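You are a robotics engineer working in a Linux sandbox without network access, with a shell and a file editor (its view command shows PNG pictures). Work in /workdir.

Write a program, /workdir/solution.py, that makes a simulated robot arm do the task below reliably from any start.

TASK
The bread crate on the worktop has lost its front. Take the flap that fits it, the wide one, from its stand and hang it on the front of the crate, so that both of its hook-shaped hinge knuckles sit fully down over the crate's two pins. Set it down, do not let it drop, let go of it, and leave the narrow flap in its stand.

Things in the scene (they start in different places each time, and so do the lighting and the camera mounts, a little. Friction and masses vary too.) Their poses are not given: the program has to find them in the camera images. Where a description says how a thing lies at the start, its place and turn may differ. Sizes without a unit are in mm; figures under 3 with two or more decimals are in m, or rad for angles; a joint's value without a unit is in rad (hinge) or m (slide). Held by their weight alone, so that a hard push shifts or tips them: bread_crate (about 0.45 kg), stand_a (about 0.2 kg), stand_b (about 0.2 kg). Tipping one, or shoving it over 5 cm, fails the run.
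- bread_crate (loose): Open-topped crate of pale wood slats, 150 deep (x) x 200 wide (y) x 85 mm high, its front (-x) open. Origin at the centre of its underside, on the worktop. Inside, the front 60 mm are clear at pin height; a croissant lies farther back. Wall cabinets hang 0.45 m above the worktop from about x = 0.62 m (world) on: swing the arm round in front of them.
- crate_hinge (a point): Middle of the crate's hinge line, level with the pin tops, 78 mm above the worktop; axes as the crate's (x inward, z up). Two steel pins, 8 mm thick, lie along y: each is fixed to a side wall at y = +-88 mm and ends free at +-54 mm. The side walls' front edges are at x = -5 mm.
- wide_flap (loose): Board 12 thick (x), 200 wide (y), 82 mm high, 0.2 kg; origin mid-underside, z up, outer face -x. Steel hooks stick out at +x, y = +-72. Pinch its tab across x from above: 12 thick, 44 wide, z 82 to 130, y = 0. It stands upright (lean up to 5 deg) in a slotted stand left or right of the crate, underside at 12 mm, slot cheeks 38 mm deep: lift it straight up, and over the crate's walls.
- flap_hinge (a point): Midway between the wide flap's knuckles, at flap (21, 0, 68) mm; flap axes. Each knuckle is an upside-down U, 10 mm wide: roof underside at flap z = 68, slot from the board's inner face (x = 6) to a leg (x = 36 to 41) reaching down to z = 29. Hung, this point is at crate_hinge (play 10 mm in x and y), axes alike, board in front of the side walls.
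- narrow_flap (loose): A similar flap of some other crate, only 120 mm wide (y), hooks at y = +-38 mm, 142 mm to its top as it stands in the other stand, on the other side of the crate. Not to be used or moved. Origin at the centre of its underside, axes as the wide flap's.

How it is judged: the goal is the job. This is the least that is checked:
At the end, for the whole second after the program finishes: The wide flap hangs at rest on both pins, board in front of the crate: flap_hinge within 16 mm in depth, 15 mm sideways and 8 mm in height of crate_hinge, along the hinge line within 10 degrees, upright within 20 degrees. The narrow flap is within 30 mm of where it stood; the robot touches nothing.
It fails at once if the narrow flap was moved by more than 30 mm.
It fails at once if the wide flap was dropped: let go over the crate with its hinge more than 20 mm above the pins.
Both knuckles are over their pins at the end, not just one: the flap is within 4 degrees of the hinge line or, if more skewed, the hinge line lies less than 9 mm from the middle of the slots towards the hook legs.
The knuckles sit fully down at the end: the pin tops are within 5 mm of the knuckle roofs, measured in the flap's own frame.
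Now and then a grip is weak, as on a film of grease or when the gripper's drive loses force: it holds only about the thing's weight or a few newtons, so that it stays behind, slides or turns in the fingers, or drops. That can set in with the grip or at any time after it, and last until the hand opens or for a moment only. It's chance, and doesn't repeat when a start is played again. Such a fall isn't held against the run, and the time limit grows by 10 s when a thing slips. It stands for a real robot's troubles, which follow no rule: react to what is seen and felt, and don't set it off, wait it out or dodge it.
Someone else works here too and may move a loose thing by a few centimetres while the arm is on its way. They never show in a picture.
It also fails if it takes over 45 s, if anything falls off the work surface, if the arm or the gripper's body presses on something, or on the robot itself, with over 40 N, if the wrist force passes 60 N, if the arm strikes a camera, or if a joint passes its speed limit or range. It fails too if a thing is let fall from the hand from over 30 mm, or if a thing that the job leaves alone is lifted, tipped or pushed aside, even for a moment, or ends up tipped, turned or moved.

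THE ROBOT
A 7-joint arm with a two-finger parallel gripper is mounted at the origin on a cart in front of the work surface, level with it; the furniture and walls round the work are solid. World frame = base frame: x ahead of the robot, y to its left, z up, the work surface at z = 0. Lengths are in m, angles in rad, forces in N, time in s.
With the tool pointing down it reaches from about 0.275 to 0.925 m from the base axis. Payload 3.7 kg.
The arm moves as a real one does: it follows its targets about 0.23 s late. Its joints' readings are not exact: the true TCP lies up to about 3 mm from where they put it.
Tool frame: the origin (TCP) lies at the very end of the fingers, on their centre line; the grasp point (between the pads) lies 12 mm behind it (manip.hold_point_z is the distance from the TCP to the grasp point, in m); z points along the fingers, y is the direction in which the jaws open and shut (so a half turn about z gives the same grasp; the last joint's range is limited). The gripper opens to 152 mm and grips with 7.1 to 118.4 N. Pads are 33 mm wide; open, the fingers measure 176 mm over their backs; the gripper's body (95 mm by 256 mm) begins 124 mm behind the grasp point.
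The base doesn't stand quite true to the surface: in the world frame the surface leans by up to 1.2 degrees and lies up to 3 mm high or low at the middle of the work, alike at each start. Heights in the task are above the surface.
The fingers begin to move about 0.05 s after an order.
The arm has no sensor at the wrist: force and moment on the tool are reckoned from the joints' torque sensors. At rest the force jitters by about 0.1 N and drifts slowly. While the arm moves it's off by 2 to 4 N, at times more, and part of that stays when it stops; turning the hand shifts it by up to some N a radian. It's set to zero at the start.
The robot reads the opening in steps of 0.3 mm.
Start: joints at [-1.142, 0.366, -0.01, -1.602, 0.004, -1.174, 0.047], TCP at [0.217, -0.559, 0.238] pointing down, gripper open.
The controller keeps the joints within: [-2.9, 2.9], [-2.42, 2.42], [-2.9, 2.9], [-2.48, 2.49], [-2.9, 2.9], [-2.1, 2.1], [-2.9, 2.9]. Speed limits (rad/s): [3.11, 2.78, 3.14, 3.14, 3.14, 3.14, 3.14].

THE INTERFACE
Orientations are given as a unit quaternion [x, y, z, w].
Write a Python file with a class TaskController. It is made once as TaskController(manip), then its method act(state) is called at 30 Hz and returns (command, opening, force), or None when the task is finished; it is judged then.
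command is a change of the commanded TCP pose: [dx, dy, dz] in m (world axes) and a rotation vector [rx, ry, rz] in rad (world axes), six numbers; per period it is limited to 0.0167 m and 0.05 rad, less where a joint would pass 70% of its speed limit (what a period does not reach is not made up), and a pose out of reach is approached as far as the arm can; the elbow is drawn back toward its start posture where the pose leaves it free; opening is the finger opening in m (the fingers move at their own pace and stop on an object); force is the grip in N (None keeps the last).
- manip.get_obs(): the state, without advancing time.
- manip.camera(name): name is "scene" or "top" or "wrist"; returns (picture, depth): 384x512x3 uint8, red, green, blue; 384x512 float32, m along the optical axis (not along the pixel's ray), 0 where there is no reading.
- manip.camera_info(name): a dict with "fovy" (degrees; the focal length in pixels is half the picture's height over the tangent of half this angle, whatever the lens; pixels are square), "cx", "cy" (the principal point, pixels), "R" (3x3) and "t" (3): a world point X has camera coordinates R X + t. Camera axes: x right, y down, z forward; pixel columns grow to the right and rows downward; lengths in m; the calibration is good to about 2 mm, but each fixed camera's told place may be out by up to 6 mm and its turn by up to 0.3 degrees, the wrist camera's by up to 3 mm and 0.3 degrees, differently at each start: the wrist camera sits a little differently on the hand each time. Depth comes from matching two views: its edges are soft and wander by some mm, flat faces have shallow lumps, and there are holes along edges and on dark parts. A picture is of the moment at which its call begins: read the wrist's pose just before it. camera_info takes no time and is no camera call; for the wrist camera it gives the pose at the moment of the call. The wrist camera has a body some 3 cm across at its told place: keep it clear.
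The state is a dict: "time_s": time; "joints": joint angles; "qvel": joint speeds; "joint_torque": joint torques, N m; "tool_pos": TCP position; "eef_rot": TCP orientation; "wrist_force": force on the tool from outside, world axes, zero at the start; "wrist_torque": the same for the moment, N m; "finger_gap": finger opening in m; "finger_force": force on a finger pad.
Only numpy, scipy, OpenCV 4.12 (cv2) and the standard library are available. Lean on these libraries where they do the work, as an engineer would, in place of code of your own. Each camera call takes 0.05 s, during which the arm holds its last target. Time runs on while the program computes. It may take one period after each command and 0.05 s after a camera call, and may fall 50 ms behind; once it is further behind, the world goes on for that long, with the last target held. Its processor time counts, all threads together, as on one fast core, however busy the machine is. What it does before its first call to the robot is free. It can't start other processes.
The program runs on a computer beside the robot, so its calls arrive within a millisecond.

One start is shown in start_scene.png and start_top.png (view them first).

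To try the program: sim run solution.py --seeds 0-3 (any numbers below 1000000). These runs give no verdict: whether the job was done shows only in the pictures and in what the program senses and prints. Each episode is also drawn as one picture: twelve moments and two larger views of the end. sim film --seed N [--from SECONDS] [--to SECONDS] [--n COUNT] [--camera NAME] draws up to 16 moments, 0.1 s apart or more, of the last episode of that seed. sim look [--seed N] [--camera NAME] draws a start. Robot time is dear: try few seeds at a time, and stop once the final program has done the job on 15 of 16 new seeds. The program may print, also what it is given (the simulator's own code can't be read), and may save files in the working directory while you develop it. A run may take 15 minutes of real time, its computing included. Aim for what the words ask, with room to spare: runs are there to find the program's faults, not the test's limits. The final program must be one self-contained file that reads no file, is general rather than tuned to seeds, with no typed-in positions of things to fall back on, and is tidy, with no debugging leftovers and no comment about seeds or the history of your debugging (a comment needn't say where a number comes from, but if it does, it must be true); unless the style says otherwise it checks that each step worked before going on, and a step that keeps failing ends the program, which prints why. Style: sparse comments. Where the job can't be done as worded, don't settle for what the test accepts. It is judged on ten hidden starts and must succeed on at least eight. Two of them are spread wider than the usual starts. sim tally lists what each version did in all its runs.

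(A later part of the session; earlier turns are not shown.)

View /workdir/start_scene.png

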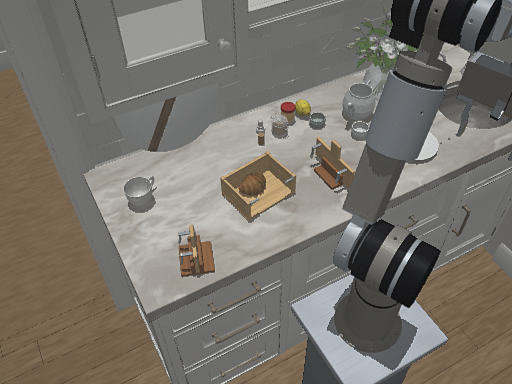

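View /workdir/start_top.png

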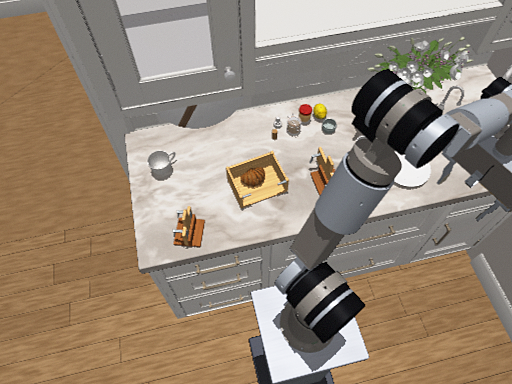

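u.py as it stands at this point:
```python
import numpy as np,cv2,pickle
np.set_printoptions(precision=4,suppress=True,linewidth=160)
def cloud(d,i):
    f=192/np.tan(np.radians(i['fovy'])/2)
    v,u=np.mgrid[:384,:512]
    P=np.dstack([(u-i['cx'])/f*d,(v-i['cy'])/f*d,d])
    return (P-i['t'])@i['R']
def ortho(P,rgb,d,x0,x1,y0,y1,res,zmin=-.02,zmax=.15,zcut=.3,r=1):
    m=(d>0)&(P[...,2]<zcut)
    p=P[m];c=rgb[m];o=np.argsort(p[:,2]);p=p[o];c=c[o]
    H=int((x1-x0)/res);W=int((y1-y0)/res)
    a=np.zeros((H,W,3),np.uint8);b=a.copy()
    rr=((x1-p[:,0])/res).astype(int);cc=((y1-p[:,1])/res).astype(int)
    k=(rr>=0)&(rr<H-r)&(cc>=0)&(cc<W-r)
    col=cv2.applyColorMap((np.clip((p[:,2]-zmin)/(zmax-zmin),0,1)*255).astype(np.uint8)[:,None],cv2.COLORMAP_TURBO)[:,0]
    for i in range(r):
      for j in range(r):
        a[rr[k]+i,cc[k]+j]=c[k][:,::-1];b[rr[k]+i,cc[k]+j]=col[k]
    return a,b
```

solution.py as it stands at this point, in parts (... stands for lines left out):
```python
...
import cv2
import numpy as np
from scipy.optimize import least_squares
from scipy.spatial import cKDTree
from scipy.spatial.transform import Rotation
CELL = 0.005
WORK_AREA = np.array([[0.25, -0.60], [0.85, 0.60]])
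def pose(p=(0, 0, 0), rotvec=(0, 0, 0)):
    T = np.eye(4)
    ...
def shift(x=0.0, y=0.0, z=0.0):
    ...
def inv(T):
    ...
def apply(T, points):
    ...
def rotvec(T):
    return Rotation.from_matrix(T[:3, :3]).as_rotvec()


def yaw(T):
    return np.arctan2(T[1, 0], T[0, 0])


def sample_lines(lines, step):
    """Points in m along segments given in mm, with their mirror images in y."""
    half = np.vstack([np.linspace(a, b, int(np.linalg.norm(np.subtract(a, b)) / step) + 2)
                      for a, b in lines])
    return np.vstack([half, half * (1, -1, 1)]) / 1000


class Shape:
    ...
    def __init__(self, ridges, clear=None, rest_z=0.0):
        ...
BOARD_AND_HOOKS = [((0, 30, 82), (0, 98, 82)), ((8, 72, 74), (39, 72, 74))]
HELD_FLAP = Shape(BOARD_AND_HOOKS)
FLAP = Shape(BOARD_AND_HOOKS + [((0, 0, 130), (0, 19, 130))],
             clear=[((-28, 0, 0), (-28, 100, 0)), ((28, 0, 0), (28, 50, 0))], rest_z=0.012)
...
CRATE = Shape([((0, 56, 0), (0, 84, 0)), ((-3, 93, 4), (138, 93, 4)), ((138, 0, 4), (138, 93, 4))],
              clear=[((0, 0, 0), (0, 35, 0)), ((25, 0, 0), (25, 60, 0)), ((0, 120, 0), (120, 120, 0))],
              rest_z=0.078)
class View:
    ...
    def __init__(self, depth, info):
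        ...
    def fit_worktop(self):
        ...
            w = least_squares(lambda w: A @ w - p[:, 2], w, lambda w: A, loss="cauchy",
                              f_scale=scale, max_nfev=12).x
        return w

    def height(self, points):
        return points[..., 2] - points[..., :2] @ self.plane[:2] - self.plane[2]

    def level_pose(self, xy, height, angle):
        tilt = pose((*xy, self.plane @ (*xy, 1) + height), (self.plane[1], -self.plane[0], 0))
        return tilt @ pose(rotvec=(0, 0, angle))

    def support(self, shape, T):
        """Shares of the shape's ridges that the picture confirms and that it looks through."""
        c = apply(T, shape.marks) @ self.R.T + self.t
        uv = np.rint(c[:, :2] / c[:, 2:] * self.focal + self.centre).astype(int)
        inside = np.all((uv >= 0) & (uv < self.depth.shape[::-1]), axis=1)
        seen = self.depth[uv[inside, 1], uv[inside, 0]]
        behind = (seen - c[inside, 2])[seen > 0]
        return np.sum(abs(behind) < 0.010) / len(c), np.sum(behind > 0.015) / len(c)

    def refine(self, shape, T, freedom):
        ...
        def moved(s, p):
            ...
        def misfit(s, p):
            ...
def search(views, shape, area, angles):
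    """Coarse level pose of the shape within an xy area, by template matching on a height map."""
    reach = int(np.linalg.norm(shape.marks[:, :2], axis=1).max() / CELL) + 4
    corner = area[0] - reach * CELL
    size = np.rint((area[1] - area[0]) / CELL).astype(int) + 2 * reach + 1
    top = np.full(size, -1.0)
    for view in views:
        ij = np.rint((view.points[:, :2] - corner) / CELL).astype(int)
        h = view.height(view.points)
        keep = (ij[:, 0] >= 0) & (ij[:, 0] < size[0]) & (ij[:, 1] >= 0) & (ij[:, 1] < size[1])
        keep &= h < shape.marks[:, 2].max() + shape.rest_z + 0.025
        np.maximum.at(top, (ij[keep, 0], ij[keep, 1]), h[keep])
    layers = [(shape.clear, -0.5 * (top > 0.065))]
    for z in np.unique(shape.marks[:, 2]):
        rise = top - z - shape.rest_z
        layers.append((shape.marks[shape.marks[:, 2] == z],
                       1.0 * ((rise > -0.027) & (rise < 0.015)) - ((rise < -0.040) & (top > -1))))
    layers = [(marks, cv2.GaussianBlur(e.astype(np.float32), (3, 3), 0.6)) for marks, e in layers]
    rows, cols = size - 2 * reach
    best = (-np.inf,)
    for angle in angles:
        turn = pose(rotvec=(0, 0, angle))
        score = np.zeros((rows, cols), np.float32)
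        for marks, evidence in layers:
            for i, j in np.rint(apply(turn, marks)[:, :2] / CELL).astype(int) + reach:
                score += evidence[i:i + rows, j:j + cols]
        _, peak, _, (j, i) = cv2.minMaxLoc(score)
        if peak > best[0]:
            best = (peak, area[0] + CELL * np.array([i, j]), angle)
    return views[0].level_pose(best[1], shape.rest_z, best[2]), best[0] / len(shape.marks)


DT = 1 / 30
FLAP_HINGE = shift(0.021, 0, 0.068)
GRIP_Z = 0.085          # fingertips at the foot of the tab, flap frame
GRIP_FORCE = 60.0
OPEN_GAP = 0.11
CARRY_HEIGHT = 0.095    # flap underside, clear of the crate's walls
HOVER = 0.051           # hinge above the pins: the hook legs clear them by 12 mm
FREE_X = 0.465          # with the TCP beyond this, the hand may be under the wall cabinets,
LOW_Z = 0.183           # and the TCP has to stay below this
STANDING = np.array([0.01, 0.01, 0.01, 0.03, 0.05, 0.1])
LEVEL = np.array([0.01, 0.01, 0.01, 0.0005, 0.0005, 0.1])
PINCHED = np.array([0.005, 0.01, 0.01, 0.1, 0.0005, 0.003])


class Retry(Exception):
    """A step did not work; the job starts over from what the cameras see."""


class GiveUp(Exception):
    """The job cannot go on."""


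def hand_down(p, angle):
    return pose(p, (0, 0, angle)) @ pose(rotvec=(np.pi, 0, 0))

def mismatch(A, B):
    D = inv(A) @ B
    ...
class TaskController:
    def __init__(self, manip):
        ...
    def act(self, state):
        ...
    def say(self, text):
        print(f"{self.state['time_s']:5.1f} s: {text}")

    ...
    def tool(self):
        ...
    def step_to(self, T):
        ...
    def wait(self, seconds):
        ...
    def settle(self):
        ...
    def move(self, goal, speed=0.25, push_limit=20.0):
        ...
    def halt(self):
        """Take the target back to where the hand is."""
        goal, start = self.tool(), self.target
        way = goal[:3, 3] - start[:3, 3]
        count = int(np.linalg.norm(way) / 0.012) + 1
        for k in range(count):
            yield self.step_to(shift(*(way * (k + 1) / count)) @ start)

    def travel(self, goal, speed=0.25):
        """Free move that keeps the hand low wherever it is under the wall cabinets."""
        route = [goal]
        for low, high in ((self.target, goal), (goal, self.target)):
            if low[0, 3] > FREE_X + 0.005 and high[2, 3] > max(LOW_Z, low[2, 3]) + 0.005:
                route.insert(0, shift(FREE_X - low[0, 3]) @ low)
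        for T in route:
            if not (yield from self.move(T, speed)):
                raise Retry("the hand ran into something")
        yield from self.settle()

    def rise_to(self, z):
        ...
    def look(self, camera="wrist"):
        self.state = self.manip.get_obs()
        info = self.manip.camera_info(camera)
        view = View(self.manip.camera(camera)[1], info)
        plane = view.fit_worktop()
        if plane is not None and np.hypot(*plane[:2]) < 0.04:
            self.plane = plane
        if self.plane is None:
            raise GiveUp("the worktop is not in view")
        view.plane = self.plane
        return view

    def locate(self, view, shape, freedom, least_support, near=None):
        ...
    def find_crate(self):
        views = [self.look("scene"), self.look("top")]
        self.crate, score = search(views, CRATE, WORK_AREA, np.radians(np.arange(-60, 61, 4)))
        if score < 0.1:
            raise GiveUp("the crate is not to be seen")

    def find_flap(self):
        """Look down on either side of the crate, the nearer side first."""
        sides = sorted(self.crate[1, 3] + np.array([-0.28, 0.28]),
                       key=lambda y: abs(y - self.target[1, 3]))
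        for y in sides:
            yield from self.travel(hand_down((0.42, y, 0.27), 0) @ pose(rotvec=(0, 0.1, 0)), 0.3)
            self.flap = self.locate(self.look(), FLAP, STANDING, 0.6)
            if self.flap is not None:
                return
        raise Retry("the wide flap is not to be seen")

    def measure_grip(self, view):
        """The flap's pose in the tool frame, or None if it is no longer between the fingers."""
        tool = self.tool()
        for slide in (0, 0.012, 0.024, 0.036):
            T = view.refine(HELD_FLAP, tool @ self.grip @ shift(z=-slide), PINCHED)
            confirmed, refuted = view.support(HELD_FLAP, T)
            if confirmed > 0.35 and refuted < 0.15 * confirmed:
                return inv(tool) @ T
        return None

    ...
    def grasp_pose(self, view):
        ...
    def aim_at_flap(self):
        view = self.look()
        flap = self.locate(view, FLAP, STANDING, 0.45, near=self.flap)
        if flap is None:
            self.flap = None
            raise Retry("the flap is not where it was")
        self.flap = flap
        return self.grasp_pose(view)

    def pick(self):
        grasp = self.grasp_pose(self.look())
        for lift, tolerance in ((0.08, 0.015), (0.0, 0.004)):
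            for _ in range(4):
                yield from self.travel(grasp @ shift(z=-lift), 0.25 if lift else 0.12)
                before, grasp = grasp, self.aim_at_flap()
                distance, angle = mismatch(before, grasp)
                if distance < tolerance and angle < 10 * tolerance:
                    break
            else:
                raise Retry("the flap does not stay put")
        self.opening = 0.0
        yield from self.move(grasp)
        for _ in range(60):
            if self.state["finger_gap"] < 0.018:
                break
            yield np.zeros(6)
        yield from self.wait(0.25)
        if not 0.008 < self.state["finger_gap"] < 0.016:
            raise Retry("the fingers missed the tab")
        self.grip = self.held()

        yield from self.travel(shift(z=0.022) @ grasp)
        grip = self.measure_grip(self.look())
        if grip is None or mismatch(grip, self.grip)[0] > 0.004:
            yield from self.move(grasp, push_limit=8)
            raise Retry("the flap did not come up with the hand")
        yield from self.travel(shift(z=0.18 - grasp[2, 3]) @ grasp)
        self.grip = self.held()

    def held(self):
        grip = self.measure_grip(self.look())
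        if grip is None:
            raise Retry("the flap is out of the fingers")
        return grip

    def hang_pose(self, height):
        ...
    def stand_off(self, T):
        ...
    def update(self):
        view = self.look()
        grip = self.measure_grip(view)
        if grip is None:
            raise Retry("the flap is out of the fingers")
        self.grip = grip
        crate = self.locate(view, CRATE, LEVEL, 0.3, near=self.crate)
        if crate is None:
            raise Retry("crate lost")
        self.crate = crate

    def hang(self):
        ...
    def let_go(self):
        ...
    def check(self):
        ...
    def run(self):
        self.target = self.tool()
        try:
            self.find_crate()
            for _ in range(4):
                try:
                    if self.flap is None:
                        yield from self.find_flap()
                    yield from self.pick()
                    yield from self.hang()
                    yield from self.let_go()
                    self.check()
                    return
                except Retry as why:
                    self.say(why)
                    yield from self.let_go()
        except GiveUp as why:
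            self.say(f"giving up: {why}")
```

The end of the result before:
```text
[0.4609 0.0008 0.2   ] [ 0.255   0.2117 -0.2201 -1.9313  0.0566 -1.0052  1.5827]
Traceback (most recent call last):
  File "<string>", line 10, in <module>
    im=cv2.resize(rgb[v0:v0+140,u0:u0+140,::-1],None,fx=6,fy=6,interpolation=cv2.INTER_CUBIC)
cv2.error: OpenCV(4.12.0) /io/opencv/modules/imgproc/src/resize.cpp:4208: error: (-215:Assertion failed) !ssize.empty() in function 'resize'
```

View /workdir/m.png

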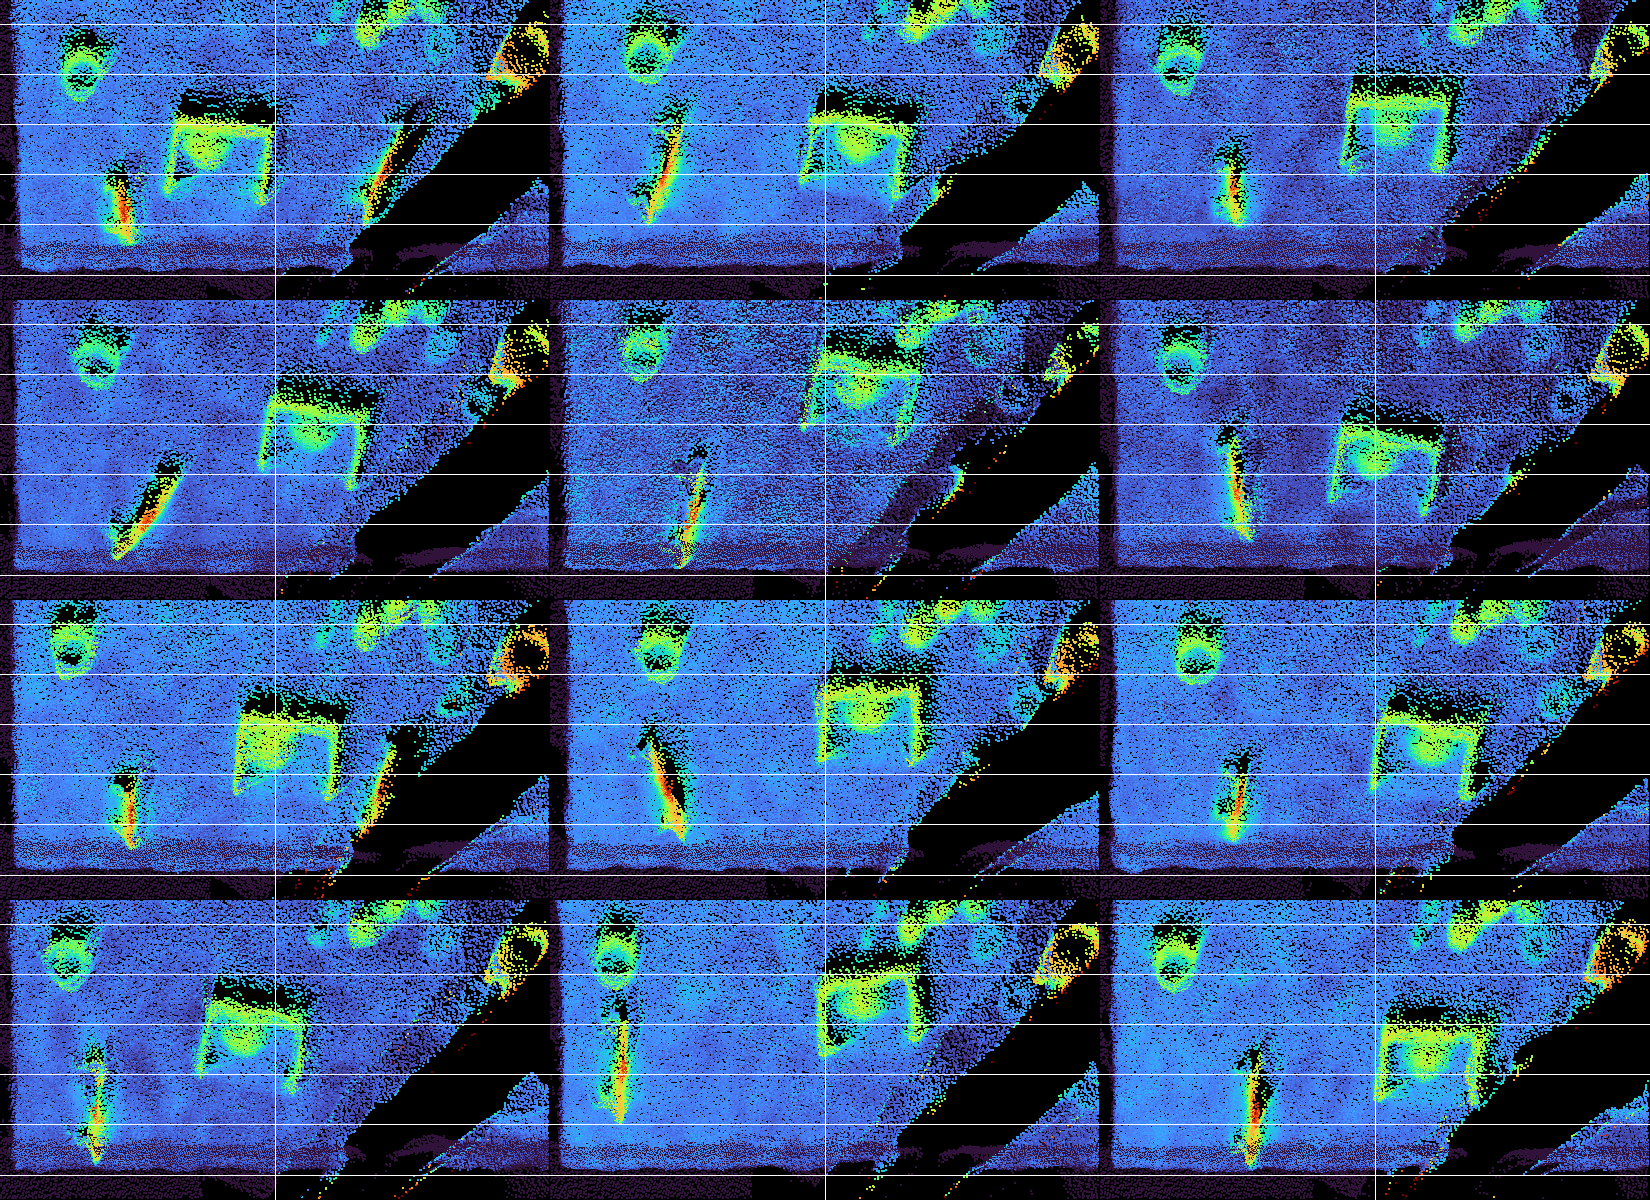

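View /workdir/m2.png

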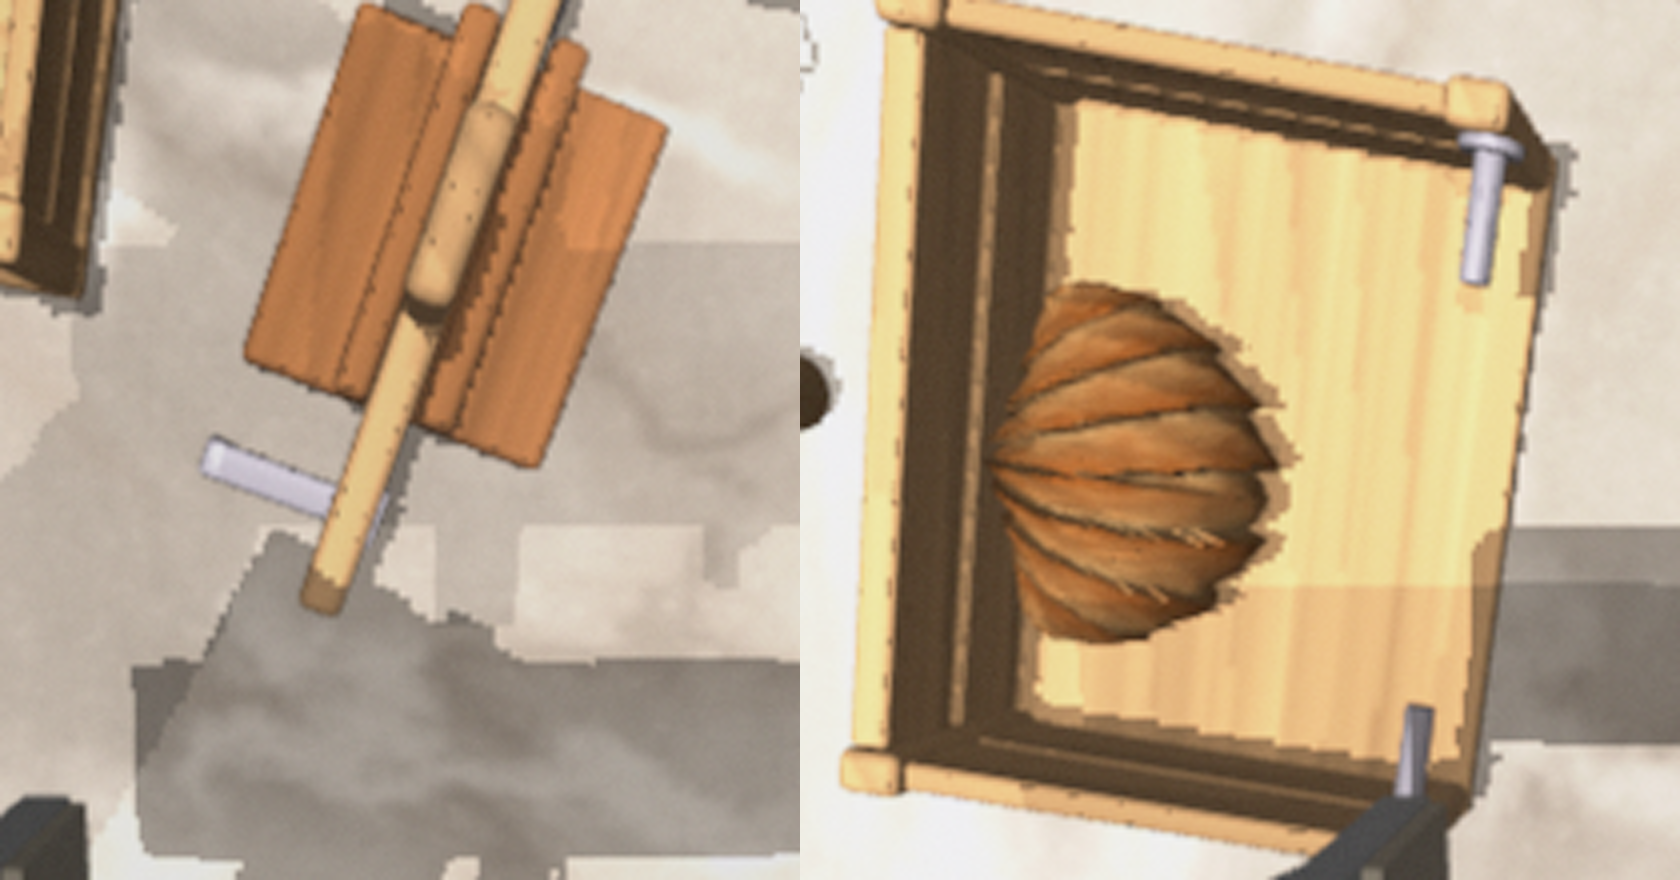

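```bash
cd /workdir; python3 -c "
from u import *
o=pickle.load(open('d/s4.pkl','rb'))
ims=[]
def pr(i,X):
    c=i['R']@np.array(X)+i['t'];f=192/np.tan(np.radians(i['fovy'])/2);return c[:2]/c[2]*f+[i['cx'],i['cy']]
for k in (6,7):
    c,(rgb,d),i,st=o[k];p=st['tool_pos'];print(p,st['joints'])
    u0,v0=np.maximum(pr(i,p+[0,0,.36])-[70,70],0).astype(int)
    im=cv2.resize(rgb[v0:v0+140,u0:u0+140,::-1].copy(),None,fx=6,fy=6,interpolation=cv2.INTER_CUBIC)
    q=lambda X:tuple(((pr(i,X)-[u0,v0]+.5)*6).astype(int).tolist())
    for z in (.26,.3,.35,.4,.45): cv2.circle(im,q(p+[0,0,z]),4,(0,0,255),-1)
    for y in (-.05,.05,.1): cv2.circle(im,q(p+[0,y,.39]),4,(0,255,0),-1)
    for x in (-.05,.05): cv2.circle(im,q(p+[x,0,.39]),4,(255,255,0),-1)
    ims.append(im)
cv2.imwrite('m.png',np.hstack(ims))
import glob
P=[];C=[]
for f in glob.glob('d/f_*'):
  for c,(rgb,d),i,st in pickle.load(open(f,'rb')):
    Q=cloud(d,i);m=(d>0)&(Q[...,0]>.55)&(Q[...,0]<.68)&(Q[...,2]>.35);P.append(Q[m]);C.append(rgb[m])
P=np.vstack(P);C=np.vstack(C)
Q=np.c_[P[:,2],P[:,1],-P[:,0]]
a,b=ortho(Q,C,np.ones(len(Q)),.35,.85,-.7,.6,.001,zmin=-.66,zmax=-.57,r=2)
for z in (.45,.55,.65): cv2.line(b,(0,int((.85-z)*1e3)),(1300,int((.85-z)*1e3)),(255,255,255))
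cv2.line(b,(600,0),(600,500),(255,255,255))
cv2.imwrite('m2.png',np.vstack([a,b]))
for y0,y1 in ((.2,.4),(-.25,0)):
  m=(P[:,1]>y0)&(P[:,1]<y1)&(P[:,2]>.5);print(np.percentile(P[m,0],[1,10,50,90]))
"
```

View /workdir/m.png

View /workdir/m2.png

```text
[0.4609 0.0008 0.2   ] [ 0.255   0.2117 -0.2201 -1.9313  0.0566 -1.0052  1.5827]
[0.4611 0.0011 0.1999] [ 0.2534  0.2117 -0.218  -1.9313  0.0566 -1.0052  1.5833]
[0.6064 0.6121 0.6219 0.6316]
[0.6059 0.6118 0.6233 0.6625]
```

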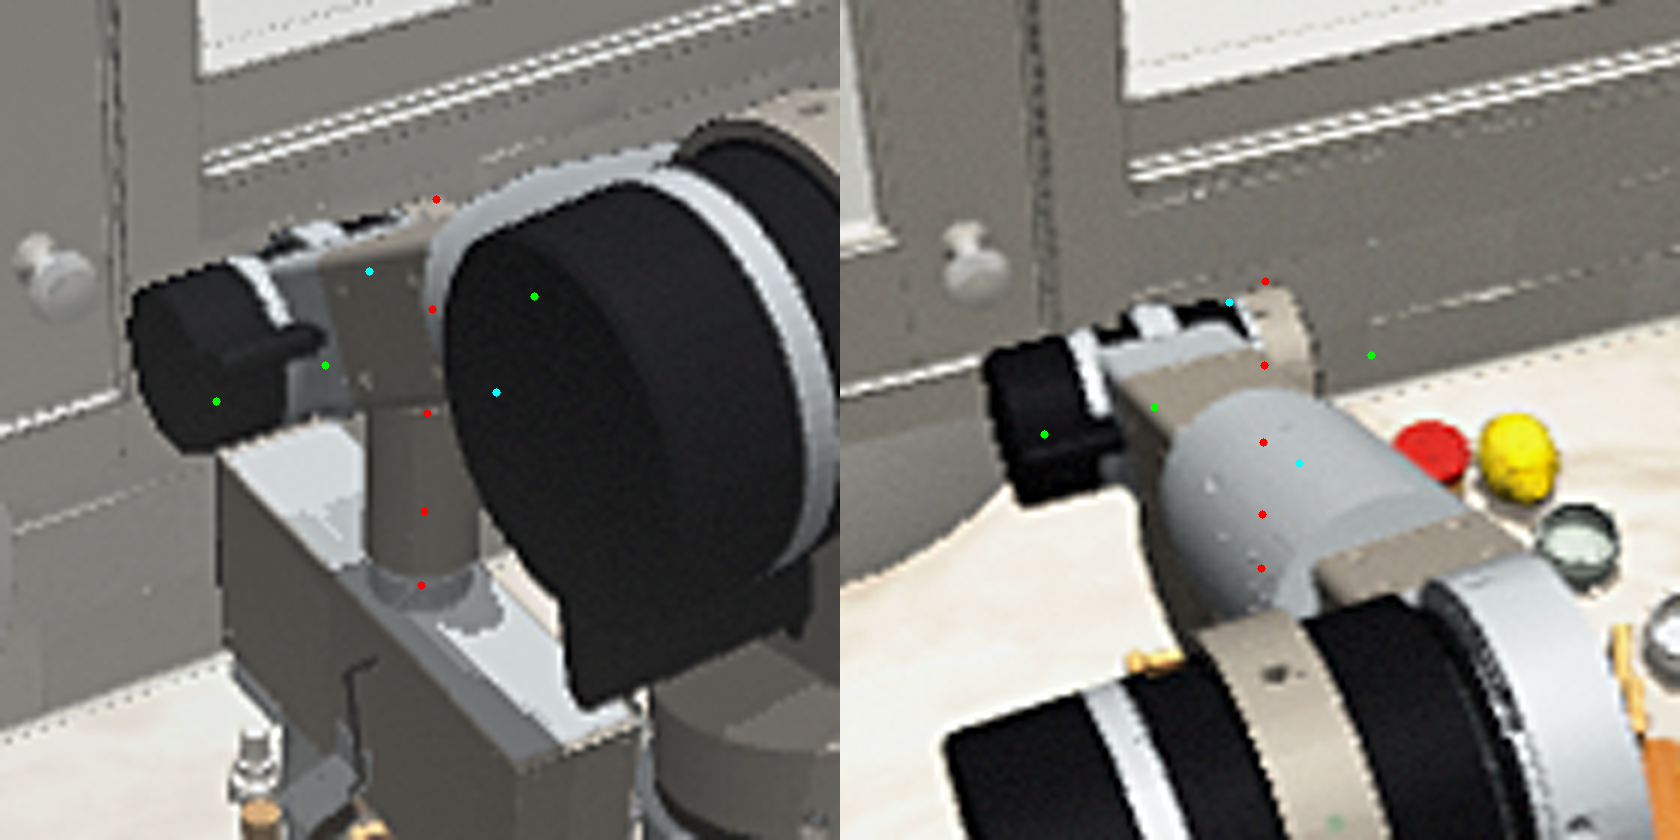

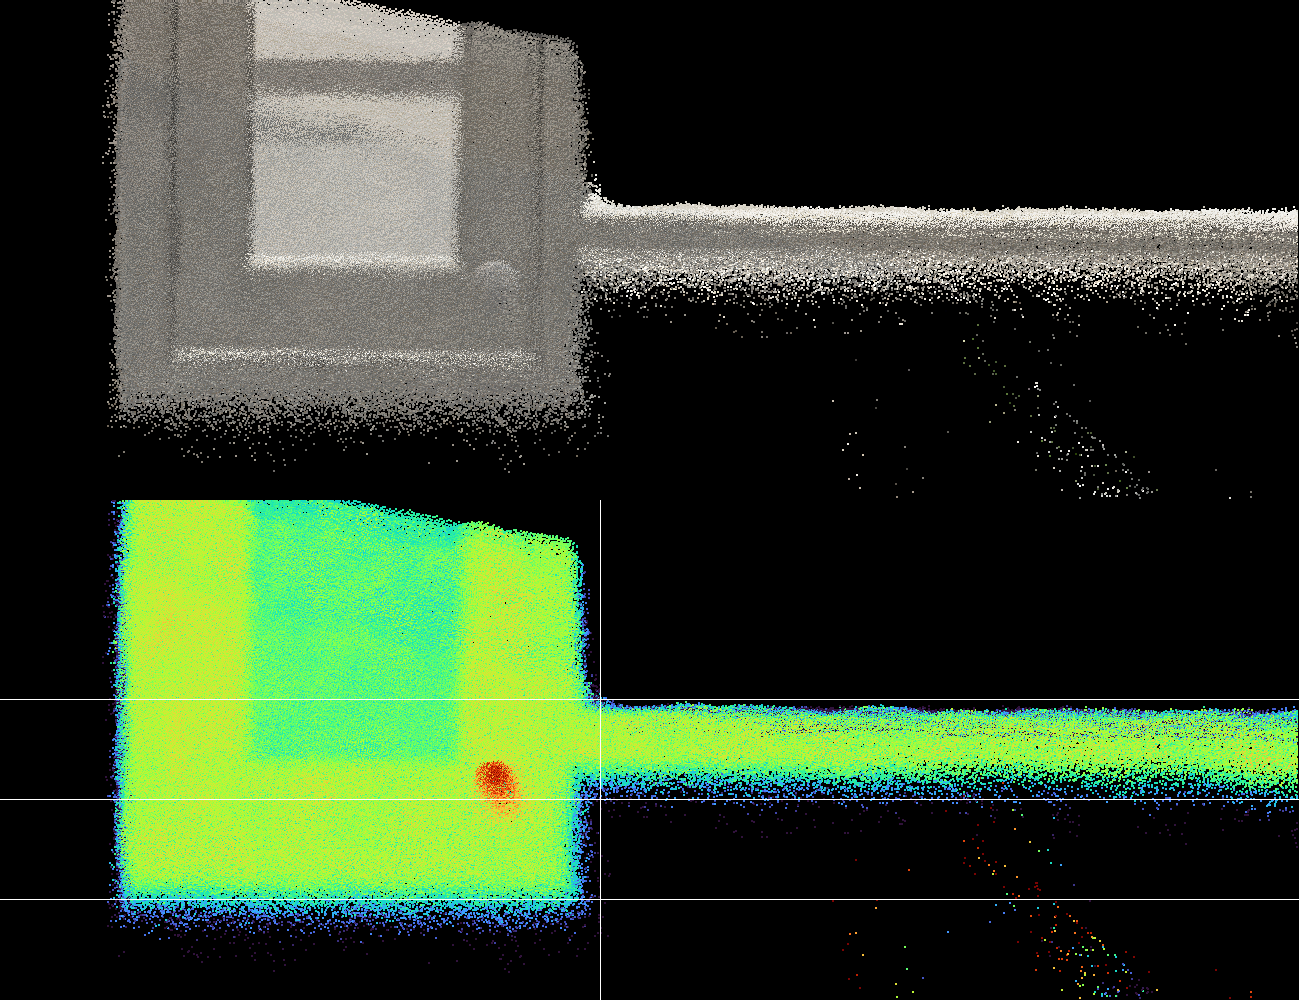

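```bash
cd /workdir; cat > ctrl.py <<'E'


DT = 1 / 30
FLAP_HINGE = shift(0.021, 0, 0.068)
GRIP_Z = 0.085          # fingertips at the foot of the tab, flap frame
GRIP_FORCE = 25.0
FIRM_FORCE = 100.0
OPEN_GAP = 0.11
CARRY = 0.085           # hinge above the pins: the board clears the crate's walls by 10 mm
HOVER = 0.051           # hinge above the pins: the hook legs clear them by 12 mm
FREE_X = 0.465          # with the TCP short of this, the hand is in front of the wall cabinets
HAND_TOP = np.array([(x, y, -0.26) for x in (-0.048, 0.048) for y in (-0.128, 0.128)]
                    + [(0.088, -0.02, -0.26)])
# Prior spreads of position and turn for the fits.
STANDING = np.array([0.01, 0.01, 0.01, 0.03, 0.05, 0.1])
LEVEL = np.array([0.01, 0.01, 0.01, 0.0005, 0.0005, 0.1])
PINCHED = np.array([0.005, 0.01, 0.01, 0.1, 0.0005, 0.003])


class Retry(Exception):
    """A step did not work; the job starts over from what the cameras see."""


class GiveUp(Exception):
    """The job cannot go on."""


def hand_down(p, angle):
    return pose(p, (0, 0, angle)) @ pose(rotvec=(np.pi, 0, 0))


def pitch(angle):
    return pose(rotvec=(0, angle, 0))


def mismatch(A, B):
    D = inv(A) @ B
    return np.linalg.norm(D[:3, 3]), np.linalg.norm(rotvec(D))


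def between(A, B, s):
    T = pose(rotvec=s * rotvec(B @ inv(A))) @ A
    T[:3, 3] = A[:3, 3] + s * (B[:3, 3] - A[:3, 3])
    return T


def intrusion(tool):
    """How far the hand or the wrist housing is inside the margin kept to the wall cabinets."""
    x, y, _ = apply(tool, np.array([0, 0, -0.41]))
    wrist_front = x + 0.042 + max(-0.11 * y, 0.03 * y) / np.hypot(x, y)
    corners = apply(tool, HAND_TOP)
    return max(wrist_front - 0.575, min(corners[:, 0].max() - 0.60, corners[:, 2].max() - 0.437))


def least_lean(tool_at, most):
    """The smallest lean of the hand that keeps it clear of the wall cabinets."""
    for lean in np.arange(0, most, 0.005):
        if intrusion(tool_at(lean)) <= 0:
            break
    return lean


def pulled_back(T, direction=(1, 0, 0)):
    return shift(*np.multiply(direction, min(FREE_X - T[0, 3], 0) / direction[0])) @ T


class TaskController:
    def __init__(self, manip):
        self.manip = manip
        self.state = None
        self.target = None
        self.opening, self.force = OPEN_GAP, GRIP_FORCE
        self.plane = None
        self.crate = None
        self.flap = None
        self.grip = None    # the flap's pose in the tool frame
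        self.steps = self.run()

    def act(self, state):
        self.state = state
        command = next(self.steps, None)
        return None if command is None else (command, self.opening, self.force)

    def say(self, text):
        print(f"{self.state['time_s']:5.1f} s: {text}")

    # Motion

    def tool(self):
        return pose(self.state["tool_pos"], Rotation.from_quat(self.state["eef_rot"]).as_rotvec())

    def step_to(self, T):
        command = np.r_[T[:3, 3] - self.target[:3, 3], rotvec(T @ inv(self.target))]
        self.target = T
        return command

    def wait(self, seconds, until=lambda: False):
        for _ in range(round(seconds / DT)):
            if until():
                return
            yield np.zeros(6)

    def settle(self):
        yield from self.wait(0.3)
        yield from self.wait(0.5, lambda: np.all(np.less(mismatch(self.target, self.tool()), (0.002, 0.008))))

    def halt(self, relief=(0, 0, 0)):
        """Take the target back to where the hand is."""
        way = self.state["tool_pos"] + relief - self.target[:3, 3]
        count = int(np.linalg.norm(way) / 0.012) + 1
        for _ in range(count):
            yield self.step_to(shift(*way / count) @ self.target)

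    def move(self, goal, speed=0.25, push_limit=20.0):
        """Straight move; stops and returns False if the hand meets resistance."""
        start, force = self.target, self.state["wrist_force"].copy()
        distance, angle = mismatch(start, goal)
        seconds = max(distance / speed, angle / 0.85, 2.2 * np.sqrt(distance), 0.2)
        for u in np.linspace(0, 1, int(seconds / DT) + 2)[1:]:
            if np.linalg.norm(self.state["wrist_force"] - force) > push_limit:
                yield from self.halt()
                return False
            yield self.step_to(between(start, goal, u * u * (3 - 2 * u)))
        return True

    def travel(self, goal, speed=0.25):
        """Move through free space, round the front of the wall cabinets if need be."""
        depth = [intrusion(between(self.target, goal, s)) for s in np.linspace(0, 1, 12)]
        if depth[-1] > 0.035:
            raise GiveUp("the hand would have to go too far under the wall cabinets")
        route = [goal]
        if max(depth) > max(depth[0], depth[-1], 0) + 0.002:
            route = [pulled_back(self.target), pulled_back(goal), goal]
        for T in route:
            if max(mismatch(self.target, T)) > 1e-4 and not (yield from self.move(T, speed)):
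                raise Retry("the hand ran into something")
        yield from self.settle()

    def touch_down(self, depth):
        """Creep down until the load is taken off the hand, or by depth at most."""
        speed = 0.005
        force = self.state["wrist_force"][2]
        for k in range(round((depth / speed + 0.25) / DT)):
            push = self.state["wrist_force"][2] - force
            if push > 4.0:
                yield from self.halt((0, 0, 0.0005))
                break
            force += 0.1 * push
            yield self.step_to(shift(z=-speed * DT * (k * speed * DT < depth)) @ self.target)
        yield from self.wait(0.15)

    # Seeing

    def look(self, camera="wrist"):
        self.state = self.manip.get_obs()
        info = self.manip.camera_info(camera)
        view = View(self.manip.camera(camera)[1], info)
        plane = view.fit_worktop()
        if plane is not None and np.hypot(*plane[:2]) < 0.04:
            self.plane = plane
        if self.plane is None:
            raise GiveUp("the worktop is not in view")
        view.plane = self.plane
        return view

    def locate(self, view, shape, freedom, least_support, near=None):
        if near is None:
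            area, angles = WORK_AREA, np.radians(np.arange(-180, 180, 5))
        else:
            area = near[:2, 3] + [[-0.08], [0.08]]
            angles = yaw(near) + np.radians(np.arange(-28, 29, 4))
        T = view.refine(shape, search([view], shape, area, angles)[0], freedom)
        confirmed, refuted = view.support(shape, T)
        return T if confirmed > least_support and refuted < 0.15 * confirmed else None

    def find_crate(self):
        views = [self.look("scene"), self.look("top")]
        self.crate, score = search(views, CRATE, WORK_AREA, np.radians(np.arange(-60, 61, 4)))
        if score < 0.1:
            raise GiveUp("the crate is not to be seen")

    def find_flap(self):
        """Look down on either side of the crate, the nearer side first."""
        sides = sorted(self.crate[1, 3] + np.array([-0.28, 0.28]),
                       key=lambda y: abs(y - self.target[1, 3]))
        for y in sides:
            yield from self.travel(hand_down((0.42, y, 0.27), 0) @ pitch(0.1), 0.3)
            self.flap = self.locate(self.look(), FLAP, STANDING, 0.6)
            if self.flap is not None:
                return
        raise Retry("the wide flap is not to be seen")

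    def measure_grip(self, view):
        """The flap's pose in the tool frame, or None if it is no longer between the fingers."""
        tool = self.tool()
        for slide in (0, 0.012, 0.024, 0.036):
            T = view.refine(HELD_FLAP, tool @ self.grip @ shift(z=-slide), PINCHED)
            confirmed, refuted = view.support(HELD_FLAP, T)
            if confirmed > 0.35 and refuted < 0.15 * confirmed:
                return inv(tool) @ T
        return None

    def check_grip(self, view):
        """Update the grip; True if the flap has stayed put in the fingers."""
        grip = self.measure_grip(view) if self.state["finger_gap"] > 0.008 else None
        if grip is None:
            raise Retry("the flap is out of the fingers")
        distance, angle = mismatch(self.grip, grip)
        self.grip = grip
        return distance < 0.004 and angle < 0.04

    # Taking the flap

    def plan_grasp(self):
        """The tool pose for pinching the tab; sets the grip that is expected from it."""
        flap = self.flap
        outward = -np.pi / 2 if np.sin(yaw(flap)) > 0 else np.pi / 2
        if flap[2, 2] > np.cos(0.11):
            # Stand upright over the middle of the slot: the fingers straighten a leaning flap.
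            foot = apply(flap, np.array([0, 0, 0.019]))
            flap = level_pose(self.plane, foot, yaw(flap)) @ shift(z=-0.019)

        def hand(lean):
            return hand_down((0, 0, GRIP_Z + 0.012), outward) @ pitch(lean) @ shift(z=0.012)

        lean = least_lean(lambda lean: shift(z=CARRY) @ flap @ hand(lean), 0.35)
        self.grip = inv(hand(lean))
        return flap @ hand(lean)

    def reach_flap(self):
        """Go to the tab, looking again above it and with the fingers astride it."""
        grasp = self.plan_grasp()
        above = True
        for _ in range(6):
            yield from self.travel(shift(z=0.075 * above) @ grasp, 0.25 if above else 0.12)
            self.flap = self.locate(self.look(), FLAP, STANDING, 0.4, near=self.flap)
            if self.flap is None:
                raise Retry("the flap is not where it was")
            before, grasp = grasp, self.plan_grasp()
            distance, angle = mismatch(before, grasp)
            if distance < 0.012 and angle < 0.08:
                if not above:
                    return grasp
                above = False
            elif not above:
                yield from self.move(shift(z=0.075) @ self.target)
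                above = True
        raise Retry("the flap does not stay put")

    def pick(self):
        grasp = yield from self.reach_flap()
        self.opening = 0.0
        yield from self.move(grasp)
        yield from self.wait(2.0, lambda: self.state["finger_gap"] < 0.016)
        yield from self.wait(0.25)
        if not 0.008 < self.state["finger_gap"] < 0.016:
            raise Retry("the fingers missed the tab")
        self.check_grip(self.look())

        yield from self.travel(shift(z=0.022) @ grasp)
        if not self.check_grip(self.look()):
            yield from self.move(grasp, 0.04, push_limit=6)
            yield from self.settle()
            raise Retry("the flap did not come up with the hand")
        yield from self.travel(shift(z=CARRY) @ grasp)
        if not self.check_grip(self.look()):
            self.say("the flap has slipped in the fingers")
            self.force = FIRM_FORCE

    # Hanging it

    def hang_pose(self, height, inward=0.0):
        """Tool pose with the hinge above the pins; inward narrows the board's gap to the walls."""
        def tool_at(lean, height):
            hinge = shift(inward - 0.068 * np.sin(lean), 0, height) @ pitch(-lean)
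            return self.crate @ hinge @ inv(FLAP_HINGE) @ inv(self.grip)

        return tool_at(least_lean(lambda lean: tool_at(lean, HOVER), 0.13), height)

    def watch(self):
        """Update the grip and the crate's pose from one picture."""
        view = self.look()
        if not self.check_grip(view):
            self.say("the flap has slipped in the fingers")
            self.force = FIRM_FORCE
        crate = self.locate(view, CRATE, LEVEL, 0.25, near=self.crate)
        if crate is None:
            crate = self.locate(view, CRATE, LEVEL, 0.35)
        if crate is None:
            raise GiveUp("the crate is not where it was")
        self.crate = crate

    def line_up(self):
        for _ in range(5):
            yield from self.travel(self.hang_pose(HOVER), 0.15)
            self.watch()
            distance, angle = mismatch(self.target, self.hang_pose(HOVER))
            if distance < 0.005 and angle < 0.03:
                return
        raise GiveUp("the flap cannot be lined up with the pins")

    def is_seated(self, flap):
        hinge = inv(self.crate) @ flap @ FLAP_HINGE
        pins = apply(inv(hinge), np.array([[0, -0.072, 0], [0, 0.072, 0]]))
        return (np.all(abs(pins[:, 0]) < 0.015) and np.all(abs(pins[:, 2]) < 0.004)
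                and abs(hinge[1, 3]) < 0.013 and abs(yaw(hinge)) < 0.06 and hinge[2, 2] > np.cos(0.34))

    def hang(self):
        yield from self.travel(pulled_back(self.hang_pose(CARRY), self.crate[:3, 0]))
        self.watch()
        if self.hang_pose(HOVER)[0, 3] > FREE_X:
            yield from self.travel(pulled_back(self.hang_pose(HOVER), self.crate[:3, 0]))
            self.watch()
        for _ in range(3):
            yield from self.line_up()
            # Once the legs are behind the pins, bring the board near the walls: it then swings least.
            if ((yield from self.move(self.hang_pose(0.012), 0.06, push_limit=7))
                    and (yield from self.move(self.hang_pose(0.003, 0.006), 0.025, push_limit=7))):
                yield from self.wait(0.25)
                yield from self.touch_down(0.007)
            self.check_grip(self.look())
            if self.is_seated(self.tool() @ self.grip):
                return
            self.say("the knuckles are not down on the pins")
            yield from self.move(shift(z=self.hang_pose(HOVER)[2, 3] - self.target[2, 3]) @ self.target, 0.1)
        raise GiveUp("the knuckles do not go down over the pins")

    def let_go(self):
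        self.opening, self.force = OPEN_GAP, GRIP_FORCE
        yield from self.wait(1.5, lambda: self.state["finger_gap"] > 0.07)
        yield from self.move(shift(z=max(0.155 - self.target[2, 3], 0)) @ self.target)
        yield from self.settle()

    def is_hung(self):
        view = self.look()
        crate = self.locate(view, CRATE, LEVEL, 0.25, near=self.crate)
        self.crate = self.crate if crate is None else crate
        self.flap = self.locate(view, FLAP, STANDING, 0.4, near=self.crate @ inv(FLAP_HINGE))
        return self.flap is not None and self.is_seated(self.flap)

    def run(self):
        self.target = self.tool()
        try:
            self.find_crate()
            for _ in range(4):
                try:
                    if self.flap is None:
                        yield from self.find_flap()
                    yield from self.pick()
                    yield from self.hang()
                    yield from self.let_go()
                    if self.is_hung():
                        self.say("the flap hangs on both pins")
                        return
                    self.say("the flap does not hang as it should")
                except Retry as why:
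                    self.say(why)
                    yield from self.let_go()
            raise GiveUp("too many attempts have failed")
        except GiveUp as why:
            self.say(f"giving up: {why}")
E
python3 - <<'E'
s=open('percep.py').read()
a=s.index("    def level_pose(self");b=s.index("    def support(")
s=s[:a]+s[b:]
s=s.replace('''def sample_lines(''','''def level_pose(plane, p, angle):
    return pose(p, (plane[1], -plane[0], 0)) @ pose(rotvec=(0, 0, angle))


def sample_lines(''')
s=s.replace("    return views[0].level_pose(best[1], shape.rest_z, best[2]), best[0] / len(shape.marks)","""    peak, xy, angle = best
    plane = views[0].plane
    return level_pose(plane, (*xy, plane @ (*xy, 1) + shape.rest_z), angle), peak / len(shape.marks)""")
open('percep.py','w').write(s)
s=open('dbg.py').read()
s+='''    def is_seated(s,flap):
        r=super().is_seated(flap);D=inv(s.crate)@flap@FLAP_HINGE
        s.say(f"SEAT {r} {D[:3,3]*1e3} {np.degrees(rotvec(D))} intr={intrusion(s.tool()):.3f}")
        return r
'''
open('dbg.py','w').write(s)
E
cat > mk.sh <<'E'
cat percep.py ctrl.py > solution.py; cat solution.py dbg.py > dev.py
E
sh mk.sh; sim run dev.py --seeds 4;  sim run dev.py --seeds 14-16
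```

```text
seed 4: ran (17.49 s, 0.14 s of it while the program computed)
  peaks (forces smoothed over 0.04 s; joint_speed as a share of its limit): {'wrist_N': 8.66, 'joint_speed': 0.63}
  printed:
    d/r_1907832.pkl
      1.8 s: flap [ 546.83 -273.71    6.27] h=11.1 ypr=[69.93 -0.23  0.06] sup=[0.97 0.  ]
      3.5 s: flap [ 546.84 -271.31    7.18] h=11.2 ypr=[69.67  0.01  0.06] sup=[0.63 0.  ]
      4.6 s: flap [ 547.04 -269.67    7.24] h=11.1 ypr=[69.66 -0.62  0.11] sup=[0.57 0.  ]
      5.5 s: grip [ 0.93 15.94  1.63] [ 9.65  0.01 -0.06] sup=[0.5 0. ] gap=12.0 ff=25.0
      6.1 s: grip [ 0.8  15.79  1.55] [ 9.67  0.01 -0.11] sup=[0.5 0. ] gap=12.0 ff=25.0
      7.1 s: grip [ 0.93 15.96  1.8 ] [ 9.84  0.01 -0.14] sup=[0.5 0. ] gap=12.0 ff=25.0
     10.3 s: grip [ 1.13 15.6   1.52] [ 9.62  0.02 -0.18] sup=[0.5 0. ] gap=12.0 ff=25.0
     10.3 s: crate [560.42 -63.99  74.41] h=76.3 ypr=[-10.32  -0.31   0.38] sup=[0.58 0.01]
     11.2 s: grip [ 1.04 15.67  1.67] [ 9.7   0.02 -0.22] sup=[0.5 0. ] gap=12.0 ff=25.0
     11.2 s: crate [560.68 -63.64  74.39] h=76.2 ypr=[-10.45  -0.31   0.41] sup=[0.58 0.  ]
     12.1 s: grip [ 1.26 15.59  1.52] [ 9.61  0.03 -0.27] sup=[0.5 0. ] gap=12.0 ff=25.0
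     12.1 s: crate [561.14 -64.6   74.59] h=76.8 ypr=[-9.74 -0.28  0.36] sup=[0.56 0.  ]
     14.7 s: grip [ 1.09 15.75  1.93] [ 9.87  0.03 -0.29] sup=[0.5 0. ] gap=12.0 ff=25.0
     14.7 s: SEAT True [ 3.26 -2.    0.73] [ 0.15 -2.6  -0.14] intr=-0.000
     16.1 s: crate [561.92 -63.    74.85] h=77.0 ypr=[-11.14  -0.25   0.4 ] sup=[0.56 0.01]
     16.1 s: flap [554.15 -66.88   0.71] h=2.9 ypr=[ -9.66 -18.44   0.23] sup=[0.66 0.  ]
     16.1 s: SEAT True [-8.47 -5.65 -2.92] [  0.08 -18.18   1.57] intr=-0.001
     16.1 s: the flap hangs on both pins
seed 4 drawn, picture: /workdir/pics/film_18_4.png
1 run
seed 14: ran (18.99 s, 0.16 s of it while the program computed)
  peaks (forces smoothed over 0.04 s; joint_speed as a share of its limit): {'wrist_N': 15.09, 'joint_speed': 0.34}
  printed:
    d/r_1908511.pkl
      1.8 s: flap none
      4.2 s: flap [508.61 394.7   13.88] h=10.9 ypr=[86.3 -1.1 -0.4] sup=[0.96 0.01]
      6.1 s: flap [506.33 397.76  14.34] h=11.4 ypr=[85.83 -0.55 -0.48] sup=[0.85 0.  ]
      7.2 s: flap [505.83 397.17  14.61] h=11.6 ypr=[86.11 -0.06 -0.36] sup=[0.59 0.  ]
      8.0 s: grip [-0.1  -1.24  0.61] [-0.2  -0.   -0.08] sup=[0.5 0. ] gap=12.0 ff=25.0
      8.7 s: grip [ 0.03 -1.45  0.37] [-0.33 -0.   -0.08] sup=[0.5 0. ] gap=12.0 ff=25.0
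      9.6 s: grip [ 0.37 -0.67  1.01] [ 0.16 -0.   -0.12] sup=[0.5 0. ] gap=12.0 ff=25.0
     12.1 s: grip [ 0.21 -1.23  0.69] [-0.2  -0.   -0.18] sup=[0.5 0. ] gap=12.0 ff=25.0
     12.1 s: crate [ 549.92 -106.47   76.17] h=76.7 ypr=[ 7.61 -0.29  0.18] sup=[0.89 0.  ]
     12.9 s: grip [ 0.19 -0.96  0.96] [-0.01 -0.   -0.23] sup=[0.48 0.  ] gap=12.0 ff=25.0
     12.9 s: crate [ 549.69 -106.48   76.11] h=76.4 ypr=[ 7.47 -0.34  0.28] sup=[0.66 0.  ]
     13.9 s: grip [ 0.31 -0.94  1.01] [ 0.05 -0.   -0.26] sup=[0.5 0. ] gap=12.0 ff=25.0
     13.9 s: crate [ 550.21 -105.48   76.36] h=76.8 ypr=[ 7.55 -0.33  0.23] sup=[0.61 0.01]
     16.3 s: grip [ 0.38 -0.62  0.85] [ 0.14 -0.   -0.28] sup=[0.5 0. ] gap=12.0 ff=25.0
     16.3 s: SEAT True [ 3.   -0.47  0.63] [ 0.01 -2.88 -0.01] intr=-0.001
     17.6 s: crate [ 550.14 -105.85   76.75] h=77.2 ypr=[ 7.72 -0.31  0.28] sup=[0.68 0.  ]
     17.6 s: flap [ 542.66 -108.92    2.04] h=2.6 ypr=[  7.68 -17.4    0.16] sup=[0.9 0. ]
     17.6 s: SEAT True [-8.15 -2.24 -3.49] [ -0.12 -17.1    0.02] intr=-0.001
     17.6 s: the flap hangs on both pins
seed 15: ran (19.33 s, 0.2 s of it while the program computed)
  peaks (forces smoothed over 0.04 s; joint_speed as a share of its limit): {'wrist_N': 21.38, 'joint_speed': 0.35}
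  printed:
    d/r_1768481.pkl
      1.8 s: flap none
      4.3 s: flap [409.83 267.16  14.7 ] h=11.3 ypr=[75.94  0.74  0.02] sup=[0.88 0.01]
      5.9 s: flap [411.76 268.99  15.04] h=11.7 ypr=[75.49 -0.12 -0.03] sup=[0.88 0.01]
      7.4 s: flap [411.82 269.22  15.02] h=11.5 ypr=[75.81  0.03  0.  ] sup=[0.59 0.  ]
      8.3 s: grip [ 3.35  1.22 -0.36] [ 0.18  0.   -0.02] sup=[0.5 0. ] gap=12.0 ff=25.0
      8.9 s: grip [ 3.26  1.15 -0.42] [ 0.08 -0.   -0.04] sup=[0.5 0. ] gap=12.0 ff=25.0
      9.9 s: grip [ 3.45  1.23 -0.39] [ 0.06 -0.   -0.06] sup=[0.5 0. ] gap=12.0 ff=25.0
     12.2 s: grip [ 3.43  1.21 -0.44] [ 0.06 -0.   -0.11] sup=[0.5 0. ] gap=12.0 ff=25.0
     12.2 s: crate [580.69 -57.4   78.61] h=76.2 ypr=[-11.1   -0.28   0.58] sup=[0.69 0.  ]
     13.0 s: grip [ 3.35  1.14 -0.38] [ 0.05 -0.   -0.13] sup=[0.48 0.  ] gap=12.0 ff=25.0
     13.0 s: crate [580.55 -57.1   78.47] h=75.9 ypr=[-11.31  -0.23   0.67] sup=[0.54 0.  ]
     14.1 s: grip [ 3.53  1.16 -0.4 ] [ 0.02 -0.   -0.21] sup=[0.5 0. ] gap=12.0 ff=25.0
     14.1 s: crate [581.43 -57.14  78.92] h=76.8 ypr=[-10.6   -0.23   0.58] sup=[0.59 0.  ]
     16.6 s: grip [ 3.69  0.89 -0.54] [-0.03 -0.   -0.22] sup=[0.5 0. ] gap=12.0 ff=25.0
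     16.6 s: SEAT True [ 1.35 -0.79  0.1 ] [-0.14 -4.6   0.  ] intr=0.000
     17.9 s: crate [581.61 -56.6   79.31] h=77.3 ypr=[-10.73  -0.22   0.59] sup=[0.63 0.  ]
     17.9 s: flap [573.64 -57.26   4.66] h=2.7 ypr=[-11.02 -17.33   0.6 ] sup=[0.88 0.  ]
     17.9 s: SEAT True [-7.93 -2.88 -3.42] [ -0.03 -17.12  -0.11] intr=-0.000
     17.9 s: the flap hangs on both pins
seed 16: ran (16.62 s, 0.14 s of it while the program computed)
  peaks (forces smoothed over 0.04 s; joint_speed as a share of its limit): {'wrist_N': 7.69, 'joint_speed': 0.51}
  printed:
    d/r_1717523.pkl
      1.8 s: flap [ 469.58 -366.93    8.05] h=11.6 ypr=[111.59   0.53  -0.28] sup=[0.99 0.  ]
      3.3 s: flap [ 470.82 -367.55    8.95] h=11.8 ypr=[111.62   0.85  -0.37] sup=[0.9 0. ]
      4.5 s: flap [ 469.63 -365.41    9.29] h=11.9 ypr=[111.41  -0.34  -0.17] sup=[0.62 0.  ]
      5.3 s: grip [0.82 1.52 0.44] [ 1.01  0.   -0.04] sup=[0.5 0. ] gap=12.0 ff=25.0
      6.0 s: grip [0.85 1.06 0.84] [ 0.97  0.   -0.1 ] sup=[0.5 0. ] gap=12.0 ff=25.0
      6.9 s: grip [0.95 0.83 0.76] [ 0.92  0.   -0.15] sup=[0.5 0. ] gap=12.0 ff=25.0
      9.8 s: grip [0.95 0.31 0.55] [ 0.63  0.   -0.19] sup=[0.5 0. ] gap=12.0 ff=25.0
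      9.8 s: crate [506.13 -34.13  77.03] h=77.0 ypr=[-4.09 -0.08  0.33] sup=[0.67 0.  ]
     10.6 s: grip [1.04 1.05 1.02] [ 1.01  0.   -0.24] sup=[0.5 0. ] gap=12.0 ff=25.0
     10.6 s: crate [505.71 -34.19  77.3 ] h=77.1 ypr=[-3.87 -0.08  0.38] sup=[0.62 0.  ]
     11.3 s: grip [1.18 0.88 0.7 ] [ 0.86  0.   -0.29] sup=[0.5 0. ] gap=12.0 ff=25.0
     11.3 s: crate [506.17 -34.13  77.33] h=77.2 ypr=[-3.83 -0.09  0.34] sup=[0.61 0.  ]
     13.7 s: grip [1.13 1.22 1.16] [ 1.17  0.   -0.31] sup=[0.5 0. ] gap=12.0 ff=25.0
     13.7 s: SEAT True [6.13 0.02 1.14] [ 0.29  0.01 -0.1 ] intr=-0.037
     15.2 s: crate [506.   -34.02  77.79] h=77.6 ypr=[-4.31 -0.06  0.38] sup=[0.66 0.  ]
     15.2 s: flap [498.16 -34.43   3.22] h=3.1 ypr=[ -4.28 -17.74   0.34] sup=[0.91 0.  ]
     15.2 s: SEAT True [-8.51 -1.43 -3.38] [ -0.04 -17.68   0.14] intr=-0.021
     15.2 s: the flap hangs on both pins
seed 14 drawn, picture: /workdir/pics/film_21_14.png
seed 15 drawn, picture: /workdir/pics/film_21_15.png
seed 16 drawn, picture: /workdir/pics/film_21_16.png
3 run
```

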